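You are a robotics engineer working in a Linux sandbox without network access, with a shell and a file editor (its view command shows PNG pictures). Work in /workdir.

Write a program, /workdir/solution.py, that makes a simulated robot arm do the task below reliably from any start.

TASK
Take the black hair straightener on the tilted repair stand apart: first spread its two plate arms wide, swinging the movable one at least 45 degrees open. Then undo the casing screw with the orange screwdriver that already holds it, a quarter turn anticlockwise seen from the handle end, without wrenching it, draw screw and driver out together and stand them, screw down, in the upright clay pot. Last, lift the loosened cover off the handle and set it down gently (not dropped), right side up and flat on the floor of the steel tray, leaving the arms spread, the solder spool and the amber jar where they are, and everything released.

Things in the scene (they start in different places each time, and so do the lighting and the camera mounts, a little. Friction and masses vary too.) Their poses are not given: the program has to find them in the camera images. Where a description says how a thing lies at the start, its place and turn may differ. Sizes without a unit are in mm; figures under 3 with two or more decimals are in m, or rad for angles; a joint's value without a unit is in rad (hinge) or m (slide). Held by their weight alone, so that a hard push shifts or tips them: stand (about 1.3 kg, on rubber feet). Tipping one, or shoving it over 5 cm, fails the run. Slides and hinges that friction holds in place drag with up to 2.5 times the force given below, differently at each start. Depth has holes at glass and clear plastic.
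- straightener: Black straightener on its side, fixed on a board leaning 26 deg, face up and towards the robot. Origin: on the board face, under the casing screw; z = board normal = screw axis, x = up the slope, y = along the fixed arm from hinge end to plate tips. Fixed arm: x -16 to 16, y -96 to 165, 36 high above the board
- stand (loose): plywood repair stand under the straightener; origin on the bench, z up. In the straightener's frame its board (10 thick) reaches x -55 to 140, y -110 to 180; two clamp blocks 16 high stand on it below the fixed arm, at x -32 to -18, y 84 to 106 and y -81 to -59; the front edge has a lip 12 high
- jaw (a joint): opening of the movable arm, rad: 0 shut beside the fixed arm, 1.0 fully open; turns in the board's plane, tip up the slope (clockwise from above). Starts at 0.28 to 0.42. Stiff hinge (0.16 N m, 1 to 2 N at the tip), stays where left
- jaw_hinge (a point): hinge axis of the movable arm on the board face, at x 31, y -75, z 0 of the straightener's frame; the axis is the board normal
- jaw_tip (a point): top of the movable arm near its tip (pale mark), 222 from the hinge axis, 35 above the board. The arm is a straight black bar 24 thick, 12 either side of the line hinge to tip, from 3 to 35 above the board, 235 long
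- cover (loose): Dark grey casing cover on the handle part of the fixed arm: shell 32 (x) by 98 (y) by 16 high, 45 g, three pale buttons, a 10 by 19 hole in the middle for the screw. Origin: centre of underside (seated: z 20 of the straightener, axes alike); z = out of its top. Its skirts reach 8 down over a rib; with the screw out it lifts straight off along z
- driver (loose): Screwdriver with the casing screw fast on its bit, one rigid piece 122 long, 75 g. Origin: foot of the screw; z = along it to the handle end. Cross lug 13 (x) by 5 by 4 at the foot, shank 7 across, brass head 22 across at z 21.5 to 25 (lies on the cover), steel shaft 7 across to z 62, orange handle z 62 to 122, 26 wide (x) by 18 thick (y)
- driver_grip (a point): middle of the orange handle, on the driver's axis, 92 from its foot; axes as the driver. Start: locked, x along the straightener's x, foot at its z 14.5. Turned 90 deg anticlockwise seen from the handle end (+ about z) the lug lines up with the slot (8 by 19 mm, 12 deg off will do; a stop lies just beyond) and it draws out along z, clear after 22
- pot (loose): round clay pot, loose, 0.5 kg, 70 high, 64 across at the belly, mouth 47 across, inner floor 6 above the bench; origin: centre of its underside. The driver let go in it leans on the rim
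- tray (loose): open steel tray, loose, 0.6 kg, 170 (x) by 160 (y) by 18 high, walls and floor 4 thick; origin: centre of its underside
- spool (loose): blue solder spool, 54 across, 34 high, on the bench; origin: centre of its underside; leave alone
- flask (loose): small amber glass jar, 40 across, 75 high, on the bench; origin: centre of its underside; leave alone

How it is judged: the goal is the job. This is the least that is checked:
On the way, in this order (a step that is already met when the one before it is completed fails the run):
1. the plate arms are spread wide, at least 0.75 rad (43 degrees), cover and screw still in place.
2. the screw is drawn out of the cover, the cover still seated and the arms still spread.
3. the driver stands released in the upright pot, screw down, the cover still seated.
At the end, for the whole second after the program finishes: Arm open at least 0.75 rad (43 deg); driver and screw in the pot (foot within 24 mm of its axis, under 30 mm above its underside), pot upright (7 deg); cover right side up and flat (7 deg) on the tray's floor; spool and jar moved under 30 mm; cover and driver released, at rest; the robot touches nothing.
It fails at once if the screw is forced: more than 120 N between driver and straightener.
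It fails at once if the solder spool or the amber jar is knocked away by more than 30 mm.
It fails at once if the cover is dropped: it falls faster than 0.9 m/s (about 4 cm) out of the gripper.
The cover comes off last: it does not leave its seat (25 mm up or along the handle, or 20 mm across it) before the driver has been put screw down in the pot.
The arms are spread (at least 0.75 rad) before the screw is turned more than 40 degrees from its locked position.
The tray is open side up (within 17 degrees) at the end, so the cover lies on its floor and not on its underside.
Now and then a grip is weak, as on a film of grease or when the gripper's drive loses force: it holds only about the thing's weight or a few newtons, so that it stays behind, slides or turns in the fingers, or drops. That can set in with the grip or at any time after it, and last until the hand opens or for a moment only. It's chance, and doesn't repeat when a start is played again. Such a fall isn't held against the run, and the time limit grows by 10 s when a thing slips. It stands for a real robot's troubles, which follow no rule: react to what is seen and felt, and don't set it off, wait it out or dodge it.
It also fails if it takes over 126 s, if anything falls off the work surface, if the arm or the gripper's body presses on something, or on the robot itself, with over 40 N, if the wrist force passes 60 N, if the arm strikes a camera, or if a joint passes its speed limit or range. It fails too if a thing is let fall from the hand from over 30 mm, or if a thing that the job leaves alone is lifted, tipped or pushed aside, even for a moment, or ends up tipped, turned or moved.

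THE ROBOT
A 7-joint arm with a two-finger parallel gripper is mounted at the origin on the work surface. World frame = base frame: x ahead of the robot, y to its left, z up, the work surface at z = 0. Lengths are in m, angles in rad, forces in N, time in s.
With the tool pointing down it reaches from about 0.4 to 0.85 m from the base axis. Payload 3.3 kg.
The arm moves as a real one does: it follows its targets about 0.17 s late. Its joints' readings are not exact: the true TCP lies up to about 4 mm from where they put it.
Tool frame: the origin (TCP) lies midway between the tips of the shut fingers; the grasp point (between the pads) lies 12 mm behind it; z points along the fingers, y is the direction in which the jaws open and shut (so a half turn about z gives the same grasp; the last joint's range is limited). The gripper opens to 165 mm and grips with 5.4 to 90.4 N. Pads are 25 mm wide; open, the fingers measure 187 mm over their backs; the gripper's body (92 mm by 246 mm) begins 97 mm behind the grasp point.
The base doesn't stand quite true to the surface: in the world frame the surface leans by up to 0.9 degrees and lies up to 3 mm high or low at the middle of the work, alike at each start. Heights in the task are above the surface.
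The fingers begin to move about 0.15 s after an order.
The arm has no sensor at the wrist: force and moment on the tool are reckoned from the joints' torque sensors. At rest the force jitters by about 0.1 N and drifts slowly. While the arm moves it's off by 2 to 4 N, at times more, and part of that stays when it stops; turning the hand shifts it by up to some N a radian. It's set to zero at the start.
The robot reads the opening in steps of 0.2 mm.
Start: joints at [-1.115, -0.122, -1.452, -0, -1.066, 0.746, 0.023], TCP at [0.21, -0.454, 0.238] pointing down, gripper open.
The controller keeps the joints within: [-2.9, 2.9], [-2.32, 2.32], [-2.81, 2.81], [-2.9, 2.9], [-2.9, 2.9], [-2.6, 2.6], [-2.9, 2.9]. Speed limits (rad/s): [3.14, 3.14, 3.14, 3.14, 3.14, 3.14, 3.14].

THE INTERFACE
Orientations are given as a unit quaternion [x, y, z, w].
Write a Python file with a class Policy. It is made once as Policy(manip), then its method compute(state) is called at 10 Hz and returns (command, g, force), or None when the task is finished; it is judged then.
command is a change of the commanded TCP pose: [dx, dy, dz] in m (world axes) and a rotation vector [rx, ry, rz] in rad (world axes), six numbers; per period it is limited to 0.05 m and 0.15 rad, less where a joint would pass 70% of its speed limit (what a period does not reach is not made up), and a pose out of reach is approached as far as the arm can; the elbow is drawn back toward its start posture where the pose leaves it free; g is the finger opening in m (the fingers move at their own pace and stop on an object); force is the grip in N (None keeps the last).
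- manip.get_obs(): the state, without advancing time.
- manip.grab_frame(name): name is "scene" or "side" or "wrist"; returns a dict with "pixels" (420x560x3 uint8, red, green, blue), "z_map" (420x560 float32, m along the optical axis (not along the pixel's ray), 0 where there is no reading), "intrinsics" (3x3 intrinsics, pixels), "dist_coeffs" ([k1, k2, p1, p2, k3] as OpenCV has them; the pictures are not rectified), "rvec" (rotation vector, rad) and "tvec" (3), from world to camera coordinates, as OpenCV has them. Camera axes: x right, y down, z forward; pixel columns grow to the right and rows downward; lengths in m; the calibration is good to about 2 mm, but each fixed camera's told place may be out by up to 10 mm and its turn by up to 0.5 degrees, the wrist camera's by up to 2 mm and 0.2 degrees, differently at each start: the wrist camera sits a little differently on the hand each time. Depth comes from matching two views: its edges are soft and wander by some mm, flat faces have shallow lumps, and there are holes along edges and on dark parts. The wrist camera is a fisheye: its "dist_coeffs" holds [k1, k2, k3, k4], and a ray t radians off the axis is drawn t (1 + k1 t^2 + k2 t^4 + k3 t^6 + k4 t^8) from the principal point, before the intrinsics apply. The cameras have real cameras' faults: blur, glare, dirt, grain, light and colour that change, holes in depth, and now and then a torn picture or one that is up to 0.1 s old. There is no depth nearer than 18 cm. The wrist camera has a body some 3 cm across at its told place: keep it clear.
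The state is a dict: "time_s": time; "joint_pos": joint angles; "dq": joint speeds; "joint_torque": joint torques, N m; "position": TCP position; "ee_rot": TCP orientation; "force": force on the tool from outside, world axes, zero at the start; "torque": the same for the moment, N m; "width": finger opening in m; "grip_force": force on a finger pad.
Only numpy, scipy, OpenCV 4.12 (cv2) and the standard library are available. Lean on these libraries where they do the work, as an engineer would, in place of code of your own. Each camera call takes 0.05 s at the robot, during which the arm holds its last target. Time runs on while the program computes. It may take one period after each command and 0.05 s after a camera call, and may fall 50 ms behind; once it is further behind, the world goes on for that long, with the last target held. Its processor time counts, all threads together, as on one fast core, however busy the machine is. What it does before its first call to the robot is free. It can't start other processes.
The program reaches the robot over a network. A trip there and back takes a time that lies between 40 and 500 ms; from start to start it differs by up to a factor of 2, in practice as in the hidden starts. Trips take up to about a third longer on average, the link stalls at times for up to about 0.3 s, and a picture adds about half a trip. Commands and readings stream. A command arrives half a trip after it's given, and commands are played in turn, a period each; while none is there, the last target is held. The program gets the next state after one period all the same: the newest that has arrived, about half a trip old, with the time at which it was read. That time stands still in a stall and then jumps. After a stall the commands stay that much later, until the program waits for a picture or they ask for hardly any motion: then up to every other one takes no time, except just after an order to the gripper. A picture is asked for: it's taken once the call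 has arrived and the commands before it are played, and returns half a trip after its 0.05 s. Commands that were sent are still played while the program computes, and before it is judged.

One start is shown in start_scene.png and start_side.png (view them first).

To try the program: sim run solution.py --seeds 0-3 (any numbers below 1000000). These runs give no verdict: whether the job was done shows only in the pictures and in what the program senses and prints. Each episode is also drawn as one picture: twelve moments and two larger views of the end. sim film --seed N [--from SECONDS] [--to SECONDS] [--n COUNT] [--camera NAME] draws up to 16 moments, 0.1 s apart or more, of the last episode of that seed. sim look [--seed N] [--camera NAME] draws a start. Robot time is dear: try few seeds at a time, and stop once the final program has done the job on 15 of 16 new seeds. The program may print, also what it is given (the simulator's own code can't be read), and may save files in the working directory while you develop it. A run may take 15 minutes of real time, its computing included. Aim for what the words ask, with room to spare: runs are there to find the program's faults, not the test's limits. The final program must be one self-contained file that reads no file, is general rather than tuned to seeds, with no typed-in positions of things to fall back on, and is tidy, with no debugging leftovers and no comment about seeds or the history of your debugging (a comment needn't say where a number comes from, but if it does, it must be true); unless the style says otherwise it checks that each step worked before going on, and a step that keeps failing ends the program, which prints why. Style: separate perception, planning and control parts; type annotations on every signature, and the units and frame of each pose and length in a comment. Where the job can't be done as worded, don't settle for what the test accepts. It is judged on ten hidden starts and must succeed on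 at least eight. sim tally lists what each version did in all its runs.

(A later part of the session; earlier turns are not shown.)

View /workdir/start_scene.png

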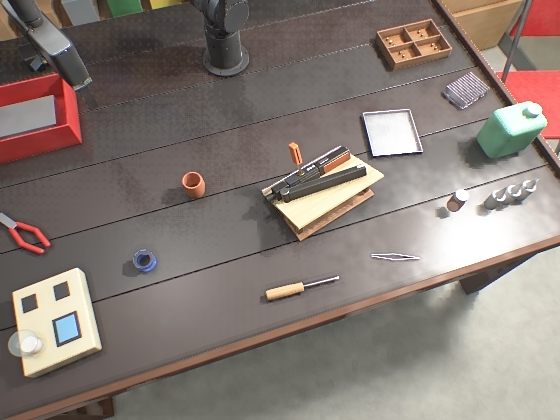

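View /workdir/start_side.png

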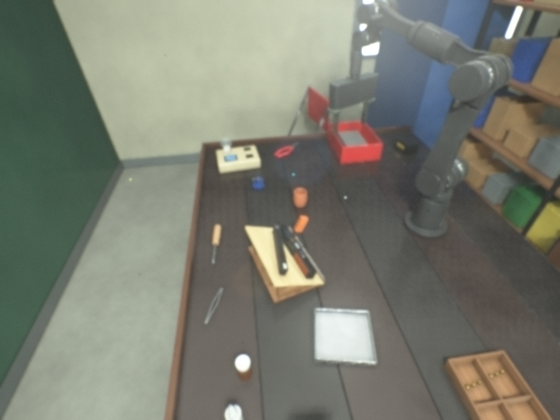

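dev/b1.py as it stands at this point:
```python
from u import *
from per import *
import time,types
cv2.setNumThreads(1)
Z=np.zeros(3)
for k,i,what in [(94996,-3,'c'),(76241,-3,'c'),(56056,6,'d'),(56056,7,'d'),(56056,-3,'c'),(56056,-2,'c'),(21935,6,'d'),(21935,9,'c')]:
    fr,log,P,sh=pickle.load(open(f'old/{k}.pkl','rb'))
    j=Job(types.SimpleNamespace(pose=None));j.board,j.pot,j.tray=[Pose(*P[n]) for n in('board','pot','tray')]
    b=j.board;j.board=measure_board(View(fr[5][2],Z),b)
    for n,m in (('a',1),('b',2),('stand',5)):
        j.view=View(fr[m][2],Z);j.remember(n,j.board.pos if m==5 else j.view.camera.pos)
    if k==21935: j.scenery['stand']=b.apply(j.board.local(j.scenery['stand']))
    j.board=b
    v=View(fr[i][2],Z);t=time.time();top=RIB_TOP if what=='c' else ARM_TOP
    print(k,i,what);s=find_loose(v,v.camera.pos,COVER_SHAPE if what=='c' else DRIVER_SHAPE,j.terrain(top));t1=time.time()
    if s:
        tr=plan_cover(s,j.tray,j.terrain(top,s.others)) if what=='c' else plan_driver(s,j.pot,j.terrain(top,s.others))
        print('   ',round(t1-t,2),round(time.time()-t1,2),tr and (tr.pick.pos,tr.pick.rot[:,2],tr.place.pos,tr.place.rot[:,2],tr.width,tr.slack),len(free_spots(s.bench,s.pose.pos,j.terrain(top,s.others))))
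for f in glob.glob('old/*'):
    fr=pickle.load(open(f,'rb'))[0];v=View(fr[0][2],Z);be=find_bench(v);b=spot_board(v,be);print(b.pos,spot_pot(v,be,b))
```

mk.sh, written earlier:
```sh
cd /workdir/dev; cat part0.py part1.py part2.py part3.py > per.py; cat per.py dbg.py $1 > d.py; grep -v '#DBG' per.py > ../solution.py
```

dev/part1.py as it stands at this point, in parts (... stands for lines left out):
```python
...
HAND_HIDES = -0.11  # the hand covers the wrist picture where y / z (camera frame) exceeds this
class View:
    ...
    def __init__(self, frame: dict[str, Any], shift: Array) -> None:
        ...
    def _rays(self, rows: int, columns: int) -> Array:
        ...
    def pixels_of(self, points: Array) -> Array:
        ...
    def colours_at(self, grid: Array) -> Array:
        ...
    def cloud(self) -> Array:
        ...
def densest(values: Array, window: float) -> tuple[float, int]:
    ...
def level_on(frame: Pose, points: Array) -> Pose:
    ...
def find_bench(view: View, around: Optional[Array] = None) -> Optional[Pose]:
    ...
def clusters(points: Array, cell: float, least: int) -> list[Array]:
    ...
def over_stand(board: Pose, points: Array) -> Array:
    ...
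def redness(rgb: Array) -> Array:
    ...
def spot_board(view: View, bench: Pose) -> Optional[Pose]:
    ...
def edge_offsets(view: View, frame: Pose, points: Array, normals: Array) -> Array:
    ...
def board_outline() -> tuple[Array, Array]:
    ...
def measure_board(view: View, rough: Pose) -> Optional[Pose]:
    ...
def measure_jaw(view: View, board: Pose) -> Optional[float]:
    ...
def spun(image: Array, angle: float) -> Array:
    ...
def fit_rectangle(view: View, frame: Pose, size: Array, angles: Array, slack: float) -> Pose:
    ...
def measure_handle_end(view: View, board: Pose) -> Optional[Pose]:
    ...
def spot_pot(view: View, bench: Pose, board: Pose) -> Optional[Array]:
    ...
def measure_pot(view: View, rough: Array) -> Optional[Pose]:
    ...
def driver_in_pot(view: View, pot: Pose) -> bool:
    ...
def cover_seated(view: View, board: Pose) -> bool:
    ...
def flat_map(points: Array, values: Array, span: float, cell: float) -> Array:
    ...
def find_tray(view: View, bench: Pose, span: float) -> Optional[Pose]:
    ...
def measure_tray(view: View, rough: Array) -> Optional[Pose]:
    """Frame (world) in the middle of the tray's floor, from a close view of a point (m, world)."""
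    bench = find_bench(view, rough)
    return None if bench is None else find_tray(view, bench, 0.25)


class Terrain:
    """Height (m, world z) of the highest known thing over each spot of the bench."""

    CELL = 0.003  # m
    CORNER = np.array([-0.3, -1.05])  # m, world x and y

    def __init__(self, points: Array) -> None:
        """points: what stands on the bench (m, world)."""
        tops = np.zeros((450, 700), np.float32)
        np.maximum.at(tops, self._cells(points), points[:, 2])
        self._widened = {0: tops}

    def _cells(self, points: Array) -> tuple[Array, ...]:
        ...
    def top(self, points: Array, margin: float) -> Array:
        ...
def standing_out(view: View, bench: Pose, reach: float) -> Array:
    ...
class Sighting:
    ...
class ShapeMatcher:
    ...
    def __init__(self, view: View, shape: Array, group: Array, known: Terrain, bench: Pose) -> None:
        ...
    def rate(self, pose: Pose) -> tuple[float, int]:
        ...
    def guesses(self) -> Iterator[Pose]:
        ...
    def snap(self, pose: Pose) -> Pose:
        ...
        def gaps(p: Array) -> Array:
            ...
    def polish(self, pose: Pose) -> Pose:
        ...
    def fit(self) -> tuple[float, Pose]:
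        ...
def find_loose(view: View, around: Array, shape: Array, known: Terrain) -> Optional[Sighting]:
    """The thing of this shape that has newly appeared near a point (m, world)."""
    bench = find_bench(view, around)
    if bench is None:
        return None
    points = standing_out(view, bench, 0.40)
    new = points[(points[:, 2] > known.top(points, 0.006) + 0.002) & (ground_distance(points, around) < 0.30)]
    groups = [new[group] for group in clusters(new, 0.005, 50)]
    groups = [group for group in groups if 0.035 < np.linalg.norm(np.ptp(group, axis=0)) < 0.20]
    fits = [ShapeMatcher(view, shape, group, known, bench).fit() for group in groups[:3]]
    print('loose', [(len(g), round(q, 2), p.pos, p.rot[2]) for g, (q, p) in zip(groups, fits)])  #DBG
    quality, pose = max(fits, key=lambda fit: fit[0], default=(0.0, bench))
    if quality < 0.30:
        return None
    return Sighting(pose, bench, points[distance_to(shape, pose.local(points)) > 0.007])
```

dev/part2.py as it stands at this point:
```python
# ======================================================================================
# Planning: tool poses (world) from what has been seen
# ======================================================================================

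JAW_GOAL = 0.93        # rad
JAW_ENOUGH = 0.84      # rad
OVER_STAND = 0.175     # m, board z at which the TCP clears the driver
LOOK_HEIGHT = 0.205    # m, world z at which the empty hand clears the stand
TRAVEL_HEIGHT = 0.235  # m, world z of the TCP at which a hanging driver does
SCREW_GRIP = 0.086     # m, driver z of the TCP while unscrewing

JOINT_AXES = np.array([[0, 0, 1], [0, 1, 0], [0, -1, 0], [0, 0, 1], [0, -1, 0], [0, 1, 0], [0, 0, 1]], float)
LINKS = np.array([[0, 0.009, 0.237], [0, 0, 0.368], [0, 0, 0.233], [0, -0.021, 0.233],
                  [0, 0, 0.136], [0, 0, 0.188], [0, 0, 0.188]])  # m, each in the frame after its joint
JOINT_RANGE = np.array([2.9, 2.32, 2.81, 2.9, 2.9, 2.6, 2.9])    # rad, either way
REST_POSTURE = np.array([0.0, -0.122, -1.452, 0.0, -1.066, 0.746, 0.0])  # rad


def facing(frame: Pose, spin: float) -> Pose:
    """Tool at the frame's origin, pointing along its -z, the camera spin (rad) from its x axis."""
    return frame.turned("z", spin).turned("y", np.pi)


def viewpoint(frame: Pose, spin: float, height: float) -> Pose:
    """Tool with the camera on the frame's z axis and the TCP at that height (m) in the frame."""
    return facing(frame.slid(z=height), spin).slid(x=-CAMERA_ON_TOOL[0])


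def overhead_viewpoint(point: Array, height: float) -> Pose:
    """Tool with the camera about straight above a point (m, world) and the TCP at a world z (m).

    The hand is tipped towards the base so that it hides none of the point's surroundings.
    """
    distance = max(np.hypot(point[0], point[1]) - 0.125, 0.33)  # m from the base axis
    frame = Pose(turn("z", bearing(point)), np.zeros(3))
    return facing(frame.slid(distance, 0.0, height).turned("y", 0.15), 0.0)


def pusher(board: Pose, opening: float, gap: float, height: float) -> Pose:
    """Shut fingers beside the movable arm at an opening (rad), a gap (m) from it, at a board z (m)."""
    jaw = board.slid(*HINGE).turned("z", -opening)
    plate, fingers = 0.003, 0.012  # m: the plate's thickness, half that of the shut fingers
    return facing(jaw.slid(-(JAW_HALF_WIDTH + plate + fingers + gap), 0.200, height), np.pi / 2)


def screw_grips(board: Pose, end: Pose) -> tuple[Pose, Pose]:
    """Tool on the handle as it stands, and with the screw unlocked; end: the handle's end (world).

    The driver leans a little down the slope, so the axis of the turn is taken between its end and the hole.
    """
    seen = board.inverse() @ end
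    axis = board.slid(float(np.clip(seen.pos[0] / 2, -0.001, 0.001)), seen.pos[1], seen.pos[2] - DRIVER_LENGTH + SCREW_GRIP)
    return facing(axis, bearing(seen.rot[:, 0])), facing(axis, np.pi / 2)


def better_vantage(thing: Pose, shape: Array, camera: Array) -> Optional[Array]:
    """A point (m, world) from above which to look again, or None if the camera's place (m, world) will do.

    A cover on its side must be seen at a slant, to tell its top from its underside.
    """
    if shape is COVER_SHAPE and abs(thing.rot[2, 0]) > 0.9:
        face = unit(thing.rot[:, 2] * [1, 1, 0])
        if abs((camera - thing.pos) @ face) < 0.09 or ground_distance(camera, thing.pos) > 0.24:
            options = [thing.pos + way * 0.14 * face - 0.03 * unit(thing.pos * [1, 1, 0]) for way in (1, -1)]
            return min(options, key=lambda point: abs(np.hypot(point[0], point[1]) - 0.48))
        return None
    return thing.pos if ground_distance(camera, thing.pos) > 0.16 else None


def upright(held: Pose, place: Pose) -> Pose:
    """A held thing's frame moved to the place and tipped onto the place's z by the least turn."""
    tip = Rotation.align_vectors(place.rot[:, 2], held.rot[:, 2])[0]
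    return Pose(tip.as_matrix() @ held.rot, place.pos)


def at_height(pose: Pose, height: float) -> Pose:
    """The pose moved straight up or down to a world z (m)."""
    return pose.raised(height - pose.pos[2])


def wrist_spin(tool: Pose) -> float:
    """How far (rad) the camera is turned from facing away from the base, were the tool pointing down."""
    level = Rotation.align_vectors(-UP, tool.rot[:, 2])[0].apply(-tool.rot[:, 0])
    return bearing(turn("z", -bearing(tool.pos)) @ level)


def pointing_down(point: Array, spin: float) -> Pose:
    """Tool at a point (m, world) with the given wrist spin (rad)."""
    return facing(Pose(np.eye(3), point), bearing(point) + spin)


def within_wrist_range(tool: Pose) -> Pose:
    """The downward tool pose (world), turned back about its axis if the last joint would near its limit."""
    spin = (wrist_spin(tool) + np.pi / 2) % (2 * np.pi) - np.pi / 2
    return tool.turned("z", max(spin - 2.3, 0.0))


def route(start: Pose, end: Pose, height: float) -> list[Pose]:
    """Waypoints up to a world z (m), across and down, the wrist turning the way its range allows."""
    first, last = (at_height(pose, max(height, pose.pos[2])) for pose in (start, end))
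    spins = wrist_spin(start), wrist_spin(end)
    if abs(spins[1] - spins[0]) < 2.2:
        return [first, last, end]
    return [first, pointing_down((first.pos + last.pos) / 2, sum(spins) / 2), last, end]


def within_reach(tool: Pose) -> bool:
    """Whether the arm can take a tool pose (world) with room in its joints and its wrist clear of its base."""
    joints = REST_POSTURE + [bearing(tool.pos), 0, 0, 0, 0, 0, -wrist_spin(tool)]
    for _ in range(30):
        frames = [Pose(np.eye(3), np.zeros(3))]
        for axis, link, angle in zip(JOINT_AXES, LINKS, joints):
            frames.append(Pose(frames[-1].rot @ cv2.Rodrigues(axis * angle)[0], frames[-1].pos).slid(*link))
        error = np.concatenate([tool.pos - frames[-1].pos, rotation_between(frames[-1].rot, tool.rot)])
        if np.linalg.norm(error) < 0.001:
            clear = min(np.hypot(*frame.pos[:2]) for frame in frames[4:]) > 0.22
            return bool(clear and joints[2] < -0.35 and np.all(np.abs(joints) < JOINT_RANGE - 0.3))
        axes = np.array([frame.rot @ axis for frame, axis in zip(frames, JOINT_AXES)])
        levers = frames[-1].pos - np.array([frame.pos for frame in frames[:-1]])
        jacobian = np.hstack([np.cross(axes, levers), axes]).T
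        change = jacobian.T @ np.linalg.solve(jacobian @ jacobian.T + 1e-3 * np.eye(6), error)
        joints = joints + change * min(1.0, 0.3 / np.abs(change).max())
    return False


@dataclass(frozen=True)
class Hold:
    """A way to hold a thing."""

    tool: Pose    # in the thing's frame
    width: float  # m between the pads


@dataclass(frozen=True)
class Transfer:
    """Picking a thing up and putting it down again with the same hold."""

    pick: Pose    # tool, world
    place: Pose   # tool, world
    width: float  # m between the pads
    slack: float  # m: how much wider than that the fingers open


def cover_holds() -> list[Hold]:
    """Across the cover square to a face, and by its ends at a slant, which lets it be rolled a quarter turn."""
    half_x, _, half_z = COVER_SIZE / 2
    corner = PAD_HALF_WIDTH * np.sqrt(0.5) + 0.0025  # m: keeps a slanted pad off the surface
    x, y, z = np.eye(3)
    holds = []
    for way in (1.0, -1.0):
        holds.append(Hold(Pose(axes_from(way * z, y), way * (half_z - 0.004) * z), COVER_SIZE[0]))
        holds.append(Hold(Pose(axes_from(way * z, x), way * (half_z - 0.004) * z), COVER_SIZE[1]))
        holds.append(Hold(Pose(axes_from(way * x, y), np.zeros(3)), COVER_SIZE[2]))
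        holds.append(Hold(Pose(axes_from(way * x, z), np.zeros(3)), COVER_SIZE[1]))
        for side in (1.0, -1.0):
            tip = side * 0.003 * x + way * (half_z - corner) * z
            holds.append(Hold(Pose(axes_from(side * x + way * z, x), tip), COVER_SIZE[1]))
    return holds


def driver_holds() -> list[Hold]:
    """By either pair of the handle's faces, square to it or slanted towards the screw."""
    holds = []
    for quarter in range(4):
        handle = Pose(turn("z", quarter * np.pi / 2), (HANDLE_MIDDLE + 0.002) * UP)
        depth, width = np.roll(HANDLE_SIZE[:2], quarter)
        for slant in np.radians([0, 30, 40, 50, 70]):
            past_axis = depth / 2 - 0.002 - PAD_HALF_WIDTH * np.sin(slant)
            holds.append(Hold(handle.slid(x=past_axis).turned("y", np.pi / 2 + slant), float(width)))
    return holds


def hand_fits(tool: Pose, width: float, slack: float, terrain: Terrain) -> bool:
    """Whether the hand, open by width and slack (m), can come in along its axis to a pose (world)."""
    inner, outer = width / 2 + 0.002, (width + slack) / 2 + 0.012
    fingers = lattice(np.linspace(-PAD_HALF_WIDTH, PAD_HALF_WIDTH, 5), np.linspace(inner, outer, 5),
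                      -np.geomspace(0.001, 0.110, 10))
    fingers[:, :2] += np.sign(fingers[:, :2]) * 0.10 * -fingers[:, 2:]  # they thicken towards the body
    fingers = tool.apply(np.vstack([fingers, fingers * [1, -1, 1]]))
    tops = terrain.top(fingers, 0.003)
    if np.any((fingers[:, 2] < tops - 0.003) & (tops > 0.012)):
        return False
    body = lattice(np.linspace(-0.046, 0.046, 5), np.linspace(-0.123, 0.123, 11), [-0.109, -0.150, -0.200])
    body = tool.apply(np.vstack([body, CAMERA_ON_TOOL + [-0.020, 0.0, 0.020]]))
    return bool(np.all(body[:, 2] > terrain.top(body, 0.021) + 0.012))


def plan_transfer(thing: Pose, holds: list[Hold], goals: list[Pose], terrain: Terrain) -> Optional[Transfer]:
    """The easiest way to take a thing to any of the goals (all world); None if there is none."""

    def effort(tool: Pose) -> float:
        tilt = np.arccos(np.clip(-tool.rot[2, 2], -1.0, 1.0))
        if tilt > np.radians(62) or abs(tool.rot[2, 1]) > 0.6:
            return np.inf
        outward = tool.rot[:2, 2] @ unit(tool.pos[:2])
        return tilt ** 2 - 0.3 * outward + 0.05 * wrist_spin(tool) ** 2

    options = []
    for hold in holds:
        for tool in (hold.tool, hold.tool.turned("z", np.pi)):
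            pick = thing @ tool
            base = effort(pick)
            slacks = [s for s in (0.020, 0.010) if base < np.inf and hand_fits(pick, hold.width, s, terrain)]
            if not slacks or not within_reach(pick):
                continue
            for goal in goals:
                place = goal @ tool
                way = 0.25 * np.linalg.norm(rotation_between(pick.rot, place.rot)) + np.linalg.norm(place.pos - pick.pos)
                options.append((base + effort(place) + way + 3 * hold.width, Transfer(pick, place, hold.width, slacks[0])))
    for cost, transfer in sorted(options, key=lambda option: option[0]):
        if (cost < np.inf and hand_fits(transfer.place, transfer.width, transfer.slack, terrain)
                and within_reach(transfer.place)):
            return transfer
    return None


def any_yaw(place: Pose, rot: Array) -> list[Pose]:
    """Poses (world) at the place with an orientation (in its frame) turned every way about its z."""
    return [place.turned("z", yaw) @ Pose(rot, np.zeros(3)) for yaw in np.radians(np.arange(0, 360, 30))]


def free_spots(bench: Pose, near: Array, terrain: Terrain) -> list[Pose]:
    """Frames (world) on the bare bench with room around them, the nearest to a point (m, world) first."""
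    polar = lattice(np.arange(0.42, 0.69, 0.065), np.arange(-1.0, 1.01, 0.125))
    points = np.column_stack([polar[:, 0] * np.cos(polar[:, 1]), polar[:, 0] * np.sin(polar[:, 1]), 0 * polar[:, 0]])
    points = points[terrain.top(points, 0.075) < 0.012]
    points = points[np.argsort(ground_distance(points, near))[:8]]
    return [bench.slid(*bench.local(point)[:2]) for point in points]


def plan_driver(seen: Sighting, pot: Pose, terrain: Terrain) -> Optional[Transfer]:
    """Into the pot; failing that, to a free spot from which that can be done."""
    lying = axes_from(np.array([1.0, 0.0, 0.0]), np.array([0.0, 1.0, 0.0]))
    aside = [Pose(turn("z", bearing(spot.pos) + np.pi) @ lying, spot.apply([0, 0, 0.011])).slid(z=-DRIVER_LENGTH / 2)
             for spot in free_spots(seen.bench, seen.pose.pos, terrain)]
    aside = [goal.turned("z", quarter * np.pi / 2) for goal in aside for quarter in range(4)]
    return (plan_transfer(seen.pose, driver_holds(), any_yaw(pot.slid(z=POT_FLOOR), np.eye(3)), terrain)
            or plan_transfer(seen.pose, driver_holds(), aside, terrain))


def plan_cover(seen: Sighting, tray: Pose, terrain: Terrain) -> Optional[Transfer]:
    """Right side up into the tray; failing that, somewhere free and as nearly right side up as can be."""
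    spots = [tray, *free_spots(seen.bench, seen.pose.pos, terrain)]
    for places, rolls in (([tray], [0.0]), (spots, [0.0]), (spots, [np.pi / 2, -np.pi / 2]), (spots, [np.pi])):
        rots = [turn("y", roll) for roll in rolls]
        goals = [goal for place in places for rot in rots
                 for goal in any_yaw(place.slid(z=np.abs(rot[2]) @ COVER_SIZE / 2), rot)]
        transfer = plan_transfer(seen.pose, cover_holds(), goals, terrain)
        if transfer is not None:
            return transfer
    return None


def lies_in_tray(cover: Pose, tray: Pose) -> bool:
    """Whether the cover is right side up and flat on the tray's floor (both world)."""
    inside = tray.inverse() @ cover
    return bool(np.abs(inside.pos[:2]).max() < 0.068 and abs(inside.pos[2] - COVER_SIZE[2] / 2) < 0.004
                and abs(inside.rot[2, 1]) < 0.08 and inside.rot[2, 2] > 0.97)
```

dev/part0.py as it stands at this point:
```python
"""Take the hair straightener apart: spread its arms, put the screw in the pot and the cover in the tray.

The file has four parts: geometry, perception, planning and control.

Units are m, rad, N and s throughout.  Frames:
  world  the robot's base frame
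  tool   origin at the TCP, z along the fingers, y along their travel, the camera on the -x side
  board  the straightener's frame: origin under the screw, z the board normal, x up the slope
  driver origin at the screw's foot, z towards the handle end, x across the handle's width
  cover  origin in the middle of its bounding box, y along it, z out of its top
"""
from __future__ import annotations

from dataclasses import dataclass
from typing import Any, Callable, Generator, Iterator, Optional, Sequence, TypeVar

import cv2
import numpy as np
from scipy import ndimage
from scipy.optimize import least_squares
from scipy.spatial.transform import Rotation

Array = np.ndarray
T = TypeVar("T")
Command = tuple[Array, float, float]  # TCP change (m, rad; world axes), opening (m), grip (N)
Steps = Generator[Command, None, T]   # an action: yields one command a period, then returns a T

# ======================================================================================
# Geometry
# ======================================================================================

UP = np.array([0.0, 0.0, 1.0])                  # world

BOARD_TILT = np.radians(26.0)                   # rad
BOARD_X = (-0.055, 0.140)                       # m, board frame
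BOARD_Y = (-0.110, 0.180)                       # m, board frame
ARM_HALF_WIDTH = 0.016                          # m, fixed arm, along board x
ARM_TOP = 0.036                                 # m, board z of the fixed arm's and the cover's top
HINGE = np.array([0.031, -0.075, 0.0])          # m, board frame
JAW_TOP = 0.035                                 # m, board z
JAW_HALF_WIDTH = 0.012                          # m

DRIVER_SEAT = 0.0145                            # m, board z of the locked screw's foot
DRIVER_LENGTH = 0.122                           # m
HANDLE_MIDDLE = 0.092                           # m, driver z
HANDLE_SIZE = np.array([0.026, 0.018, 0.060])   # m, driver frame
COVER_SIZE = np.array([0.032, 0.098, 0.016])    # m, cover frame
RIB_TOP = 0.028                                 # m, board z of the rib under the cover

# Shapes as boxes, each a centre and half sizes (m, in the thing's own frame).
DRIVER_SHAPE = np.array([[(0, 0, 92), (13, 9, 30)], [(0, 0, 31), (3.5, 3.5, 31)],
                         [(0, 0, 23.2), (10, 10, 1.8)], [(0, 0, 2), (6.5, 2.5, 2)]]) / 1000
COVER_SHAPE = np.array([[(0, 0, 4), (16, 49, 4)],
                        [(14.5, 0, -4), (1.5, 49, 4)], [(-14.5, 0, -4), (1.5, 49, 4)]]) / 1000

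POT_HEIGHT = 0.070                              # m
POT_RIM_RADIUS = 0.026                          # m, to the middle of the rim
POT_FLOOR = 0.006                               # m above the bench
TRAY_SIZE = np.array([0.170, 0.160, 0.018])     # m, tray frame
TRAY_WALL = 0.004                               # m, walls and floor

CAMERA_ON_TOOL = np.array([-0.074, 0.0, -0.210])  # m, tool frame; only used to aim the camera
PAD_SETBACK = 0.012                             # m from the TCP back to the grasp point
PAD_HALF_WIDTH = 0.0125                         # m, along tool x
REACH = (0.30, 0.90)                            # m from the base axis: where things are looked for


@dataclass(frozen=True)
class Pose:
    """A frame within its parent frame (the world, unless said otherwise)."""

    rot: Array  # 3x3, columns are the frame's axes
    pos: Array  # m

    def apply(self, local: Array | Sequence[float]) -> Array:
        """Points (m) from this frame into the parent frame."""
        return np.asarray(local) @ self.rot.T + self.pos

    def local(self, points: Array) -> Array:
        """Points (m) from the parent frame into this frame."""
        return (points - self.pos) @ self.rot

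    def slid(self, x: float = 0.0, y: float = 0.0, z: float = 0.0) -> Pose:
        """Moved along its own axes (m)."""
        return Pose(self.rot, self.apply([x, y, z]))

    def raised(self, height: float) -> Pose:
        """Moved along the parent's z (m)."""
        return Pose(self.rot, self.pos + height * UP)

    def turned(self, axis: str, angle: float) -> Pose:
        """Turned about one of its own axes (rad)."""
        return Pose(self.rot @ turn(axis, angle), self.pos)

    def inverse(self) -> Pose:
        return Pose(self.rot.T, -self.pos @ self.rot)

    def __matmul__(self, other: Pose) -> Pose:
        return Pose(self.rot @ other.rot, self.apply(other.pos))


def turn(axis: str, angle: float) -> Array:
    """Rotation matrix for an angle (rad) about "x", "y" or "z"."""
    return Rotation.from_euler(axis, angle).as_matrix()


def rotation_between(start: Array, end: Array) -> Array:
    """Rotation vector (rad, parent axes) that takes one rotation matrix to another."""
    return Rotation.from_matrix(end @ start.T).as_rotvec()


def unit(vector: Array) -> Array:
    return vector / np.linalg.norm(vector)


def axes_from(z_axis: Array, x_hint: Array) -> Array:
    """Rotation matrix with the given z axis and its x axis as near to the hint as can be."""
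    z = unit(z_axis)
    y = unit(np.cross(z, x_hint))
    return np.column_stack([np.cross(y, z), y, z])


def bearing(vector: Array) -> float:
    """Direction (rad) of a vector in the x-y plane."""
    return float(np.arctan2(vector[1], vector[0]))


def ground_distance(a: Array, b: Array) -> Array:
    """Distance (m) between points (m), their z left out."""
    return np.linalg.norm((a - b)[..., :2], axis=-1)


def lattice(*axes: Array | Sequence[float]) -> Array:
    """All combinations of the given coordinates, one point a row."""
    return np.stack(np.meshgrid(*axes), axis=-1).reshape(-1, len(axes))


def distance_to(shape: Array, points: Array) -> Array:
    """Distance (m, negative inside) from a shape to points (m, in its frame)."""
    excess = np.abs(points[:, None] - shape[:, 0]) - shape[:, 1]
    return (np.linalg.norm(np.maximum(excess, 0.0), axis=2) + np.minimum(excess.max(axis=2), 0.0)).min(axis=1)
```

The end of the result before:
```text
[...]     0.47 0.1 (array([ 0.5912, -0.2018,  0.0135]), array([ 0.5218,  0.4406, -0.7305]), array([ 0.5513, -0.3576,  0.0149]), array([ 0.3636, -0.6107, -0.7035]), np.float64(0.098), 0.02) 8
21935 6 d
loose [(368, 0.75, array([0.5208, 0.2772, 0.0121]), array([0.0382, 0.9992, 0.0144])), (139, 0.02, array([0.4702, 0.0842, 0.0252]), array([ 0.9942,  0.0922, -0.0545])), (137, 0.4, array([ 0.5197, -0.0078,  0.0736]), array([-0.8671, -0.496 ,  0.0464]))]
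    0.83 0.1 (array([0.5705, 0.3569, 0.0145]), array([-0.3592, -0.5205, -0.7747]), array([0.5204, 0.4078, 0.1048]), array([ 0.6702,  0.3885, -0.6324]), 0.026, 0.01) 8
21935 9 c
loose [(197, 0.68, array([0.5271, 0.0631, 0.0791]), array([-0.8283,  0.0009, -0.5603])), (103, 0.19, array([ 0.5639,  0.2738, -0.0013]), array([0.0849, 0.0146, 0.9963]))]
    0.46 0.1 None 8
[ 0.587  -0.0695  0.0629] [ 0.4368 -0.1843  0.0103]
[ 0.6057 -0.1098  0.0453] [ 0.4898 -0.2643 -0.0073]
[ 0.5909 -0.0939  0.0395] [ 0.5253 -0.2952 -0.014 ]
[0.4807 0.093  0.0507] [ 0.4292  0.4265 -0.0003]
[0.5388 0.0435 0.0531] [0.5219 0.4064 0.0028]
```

```bash
cd /workdir/dev; python3 - <<'E'
def rep(s,a,b,new): 
    i=s.index(a);j=s.index(b) if b else len(s);return s[:i]+new+s[j:]
s=open('part1.py').read()
s=s.replace('''"""Height (m, world z) of the highest known thing over each spot of the bench."""''','''"""What is known to stand on the bench, as points and as a height map (m, world)."""''')
s=s.replace('''        """points: what stands on the bench (m, world)."""
''','''        self.points = points[points[:, 2] > 0.011]  # less the tray's floor and depth noise
''')
s=s.replace("around) < 0.30)]","around) < 0.38)]")
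open('part1.py','w').write(s)
s=open('part2.py').read()
s=rep(s,'    level = Rotation.align','def pointing_down','''    (xx, xy), (yx, yy) = tool.rot[:2, :2]
    return float((np.arctan2(-xy - yx, yy - xx) - bearing(tool.pos) + np.pi) % (2 * np.pi) - np.pi)


''')
s=rep(s,'@dataclass(frozen=True)\nclass Hold','def any_yaw','''@dataclass(frozen=True)
class Hold:
    """A way to hold a thing."""

    tool: Pose         # in the thing's frame
    width: float       # m between the pads
    cost: float = 0.0  # above 0 for holds that are only taken if the better ones are blocked


@dataclass(frozen=True)
class Transfer:
    """Picking a thing up and putting it down again with the same hold."""

    pick: Pose    # tool, world
    place: Pose   # tool, world
    width: float  # m between the pads
    slack: float  # m: how much wider than that the fingers open


def cover_holds() -> list[Hold]:
    """Square to a face, and by the ends at a slant, which lets the cover be rolled a quarter turn."""
    half_z = COVER_SIZE[2] / 2
    corner = PAD_HALF_WIDTH * np.sqrt(0.5) + 0.0025  # m: keeps a slanted pad off the surface
    x, y, z = np.eye(3)
    holds = []
    for way in (1.0, -1.0):
        deep = way * (half_z - 0.004) * z
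        holds.append(Hold(Pose(axes_from(way * z, y), deep), COVER_SIZE[0]))
        holds.append(Hold(Pose(axes_from(way * x, y), -way * 0.002 * x), COVER_SIZE[2]))
        for off, cost in ((0.0, 0.3), (0.008, 0.8), (-0.008, 0.8)):  # m
            holds.append(Hold(Pose(axes_from(way * z, x), deep + off * x), COVER_SIZE[1], cost))
            holds.append(Hold(Pose(axes_from(way * x, z), off * z), COVER_SIZE[1], cost))
        for side in (1.0, -1.0):
            tip = side * 0.003 * x + way * (half_z - corner) * z
            holds.append(Hold(Pose(axes_from(side * x + way * z, x), tip), COVER_SIZE[1], 0.3))
    return holds


def driver_holds() -> list[Hold]:
    """By either pair of the handle's faces, at various slants towards the screw."""
    holds = []
    for quarter in range(4):
        depth, width = np.roll(HANDLE_SIZE[:2], quarter)
        for along, cost in ((0.002, 0.0), (0.016, 0.5), (-0.014, 0.5)):  # m from the handle's middle
            handle = Pose(turn("z", quarter * np.pi / 2), (HANDLE_MIDDLE + along) * UP)
            for slant in np.radians([-20, 0, 22, 32, 45, 70]):
                past_axis = depth / 2 - 0.003 - PAD_HALF_WIDTH * abs(np.sin(slant))
                holds.append(Hold(handle.slid(x=past_axis).turned("y", np.pi / 2 + slant), width, cost))
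    return holds


def hand_fits(tool: Pose, width: float, slack: float, terrain: Terrain) -> bool:
    """Whether the hand, open by width and slack (m), can come in along its axis to a pose (world)."""
    x, y, z = tool.local(terrain.points).T
    y, back = np.abs(y), -z
    fingers = ((back > 0.001) & (np.abs(x) < PAD_HALF_WIDTH + 0.002 + 0.05 * back) & (y > width / 2)
               & (y < (width + slack) / 2 + 0.013 + 0.10 * back))
    body = (back > 0.100) & (np.abs(x) < 0.054) & (y < 0.131)
    camera = (back > 0.140) & (np.abs(x - CAMERA_ON_TOOL[0]) < 0.035) & (y < 0.035)
    return bool(np.count_nonzero(fingers | body | camera) < 4)


def effort(tool: Pose) -> float:
    """How awkward a tool pose (world) is; infinite if the hand's body would come near the bench."""
    tilt = np.arccos(np.clip(-tool.rot[2, 2], -1.0, 1.0))
    if tilt > np.radians(70) or tool.pos[2] - np.abs(tool.rot[2]) @ [0.046, 0.123, -0.109] < 0.030:
        return np.inf
    outward = tool.rot[:2, 2] @ unit(tool.pos[:2])
    return float(tilt ** 2 - 0.3 * outward + 0.05 * wrist_spin(tool) ** 2)


def transfers(thing: Pose, holds: list[Hold], goals: list[Pose], terrain: Terrain) -> Iterator[tuple[Transfer, Pose]]:
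    """The easiest way to take a thing to each goal (all world) that can be reached, easiest first."""
    options = []
    for hold in holds:
        for tool in (hold.tool, hold.tool.turned("z", np.pi)):
            pick = thing @ tool
            if effort(pick) == np.inf:
                continue
            slack = next((s for s in (0.020, 0.010) if hand_fits(pick, hold.width, s, terrain)), None)
            if slack is None or not within_reach(pick):
                continue
            cost = effort(pick) + hold.cost - 20.0 * slack
            for number, goal in enumerate(goals):
                place = goal @ tool
                way = 0.25 * abs(wrist_spin(place) - wrist_spin(pick)) + np.linalg.norm(place.pos - pick.pos)
                options.append((cost + effort(place) + way, number, Transfer(pick, place, hold.width, slack)))
    reached = set()
    for cost, number, transfer in sorted(options, key=lambda option: option[0]):
        if (cost < np.inf and number not in reached
                and hand_fits(transfer.place, transfer.width, transfer.slack, terrain) and within_reach(transfer.place)):
            reached.add(number)
            yield transfer, goals[number]


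def next_transfer(thing: Pose, holds: list[Hold], stages: list[list[Pose]], terrain: Terrain) -> Optional[Transfer]:
    """The first move towards the goals (world) of stages[0].

    Later stages hold ever less useful stopovers; one is only taken if an earlier stage can be reached from it.
    """
    for rank, goals in enumerate(stages):
        onward = [goal for stage in stages[:rank] for goal in stage]
        for transfer, goal in islice(transfers(thing, holds, goals, terrain), 12):
            if rank == 0 or any(transfers(goal, holds, onward, terrain)):
                return transfer
    return None


''')
s=rep(s,'def plan_driver','def lies_in_tray','''def plan_driver(seen: Sighting, pot: Pose, terrain: Terrain) -> Optional[Transfer]:
    """Into the pot; failing that, to a free spot from which that can be done."""
    lying = axes_from(np.array([1.0, 0.0, 0.0]), np.array([0.0, 1.0, 0.0]))
    aside = [goal.slid(z=-DRIVER_LENGTH / 2).turned("z", quarter * np.pi / 2)
             for spot in free_spots(seen.bench, seen.pose.pos, terrain) for quarter in range(4)
             for goal in any_yaw(spot.slid(z=HANDLE_SIZE[1 - quarter % 2] / 2), lying)]
    return next_transfer(seen.pose, driver_holds(), [any_yaw(pot.slid(z=POT_FLOOR), np.eye(3)), aside], terrain)


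def plan_cover(seen: Sighting, tray: Pose, terrain: Terrain) -> Optional[Transfer]:
    """Right side up into the tray; failing that, somewhere free and as nearly right side up as can be."""

    def resting(places: list[Pose], *rolls: float) -> list[Pose]:
        rots = [turn("y", roll) for roll in rolls]
        return [goal for place in places for rot in rots
                for goal in any_yaw(place.slid(z=np.abs(rot[2]) @ COVER_SIZE / 2), rot)]

    spots = [tray, *free_spots(seen.bench, seen.pose.pos, terrain)]
    stages = [resting([tray], 0.0), resting(spots, 0.0, np.pi / 2, -np.pi / 2), resting(spots, np.pi)]
    return next_transfer(seen.pose, cover_holds(), stages, terrain)


''')
s=s.replace("near))[:8]]","near))[:10:2]]")
open('part2.py','w').write(s)
s=open('part0.py').read()
s=s.replace("from typing","from itertools import islice\nfrom typing")
s=s.replace('''    return Rotation.from_euler(axis, angle).as_matrix()''','''    return cv2.Rodrigues(float(angle) * np.eye(3)["xyz".index(axis)])[0]''')
open('part0.py','w').write(s)
E
sh mk.sh; python3 b1.py
```

```text
94996 -3 c
loose [(386, 0.65, array([0.4335, 0.0368, 0.0075]), array([-0.0795, -0.0157, -0.9967]))]
    0.2 0.5 (array([0.4332, 0.037 , 0.0035]), array([-0.0563,  0.0583, -0.9967]), array([0.4699, 0.1199, 0.0057]), array([ 0.012 ,  0.01  , -0.9999]), np.float64(0.032), 0.02) 5
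76241 -3 c
loose []
56056 6 d
loose []
56056 7 d
loose [(330, 0.65, array([0.4222, 0.2588, 0.0093]), array([-0.1056, -0.9944, -0.0035]))]
    0.25 0.09 (array([0.4694, 0.3401, 0.0095]), array([-0.3451, -0.4158, -0.8414]), array([0.4358, 0.4353, 0.1005]), array([ 0.0062,  0.8525, -0.5226]), np.float64(0.026), 0.02) 5
56056 -3 c
loose [(339, 0.75, array([ 0.5935, -0.1989,  0.0157]), array([-0.9998,  0.0049,  0.0213])), (132, 0.49, array([0.6083, 0.0898, 0.1312]), array([-0.9007,  0.3662,  0.2336])), (83, 0.47, array([0.5345, 0.0404, 0.0971]), array([-0.9088,  0.3511,  0.2255]))]
    0.65 0.11 (array([ 0.5909, -0.2012,  0.0128]), array([ 0.5209,  0.4553, -0.722 ]), array([ 0.5483, -0.3576,  0.0149]), array([-0.3434, -0.6107, -0.7135]), np.float64(0.098), 0.02) 5
56056 -2 c
loose [(337, 0.73, array([ 0.5938, -0.1995,  0.0164]), array([-0.9994,  0.0049,  0.0336])), (111, 0.36, array([0.5684, 0.0626, 0.1134]), array([-0.8934,  0.3553,  0.275 ]))]
    0.44 0.07 (array([ 0.5912, -0.2018,  0.0135]), array([ 0.5218,  0.4406, -0.7305]), array([ 0.5483, -0.3576,  0.0149]), array([-0.3434, -0.6107, -0.7135]), np.float64(0.098), 0.02) 5
21935 6 d
loose [(368, 0.75, array([0.5208, 0.2772, 0.0121]), array([0.0382, 0.9992, 0.0144])), (190, 0.32, array([ 0.5172, -0.0079,  0.075 ]), array([-0.8789, -0.4758,  0.0351])), (70, 0.15, array([0.1106, 0.5622, 0.0068]), array([0.9959, 0.0446, 0.079 ]))]
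    0.67 0.13 (array([0.5705, 0.3569, 0.0141]), array([-0.3015, -0.4221, -0.855 ]), array([0.521 , 0.4077, 0.1049]), array([ 0.4296,  0.7389, -0.5191]), np.float64(0.026), 0.02) 5
21935 9 c
loose [(220, 0.45, array([ 0.4217,  0.4092, -0.0017]), array([-0.0167,  0.0009,  0.9999])), (193, 0.7, array([0.5269, 0.0635, 0.0796]), array([ 0.8314,  0.0143, -0.5555]))]
    0.32 0.08 None 5
[ 0.587  -0.0695  0.0629] [ 0.4368 -0.1843  0.0103]
[ 0.6057 -0.1098  0.0453] [ 0.4898 -0.2643 -0.0073]
[ 0.5909 -0.0939  0.0395] [ 0.5253 -0.2952 -0.014 ]
[0.4807 0.093  0.0507] [ 0.4292  0.4265 -0.0003]
[0.5388 0.0435 0.0531] [0.5219 0.4064 0.0028]
```

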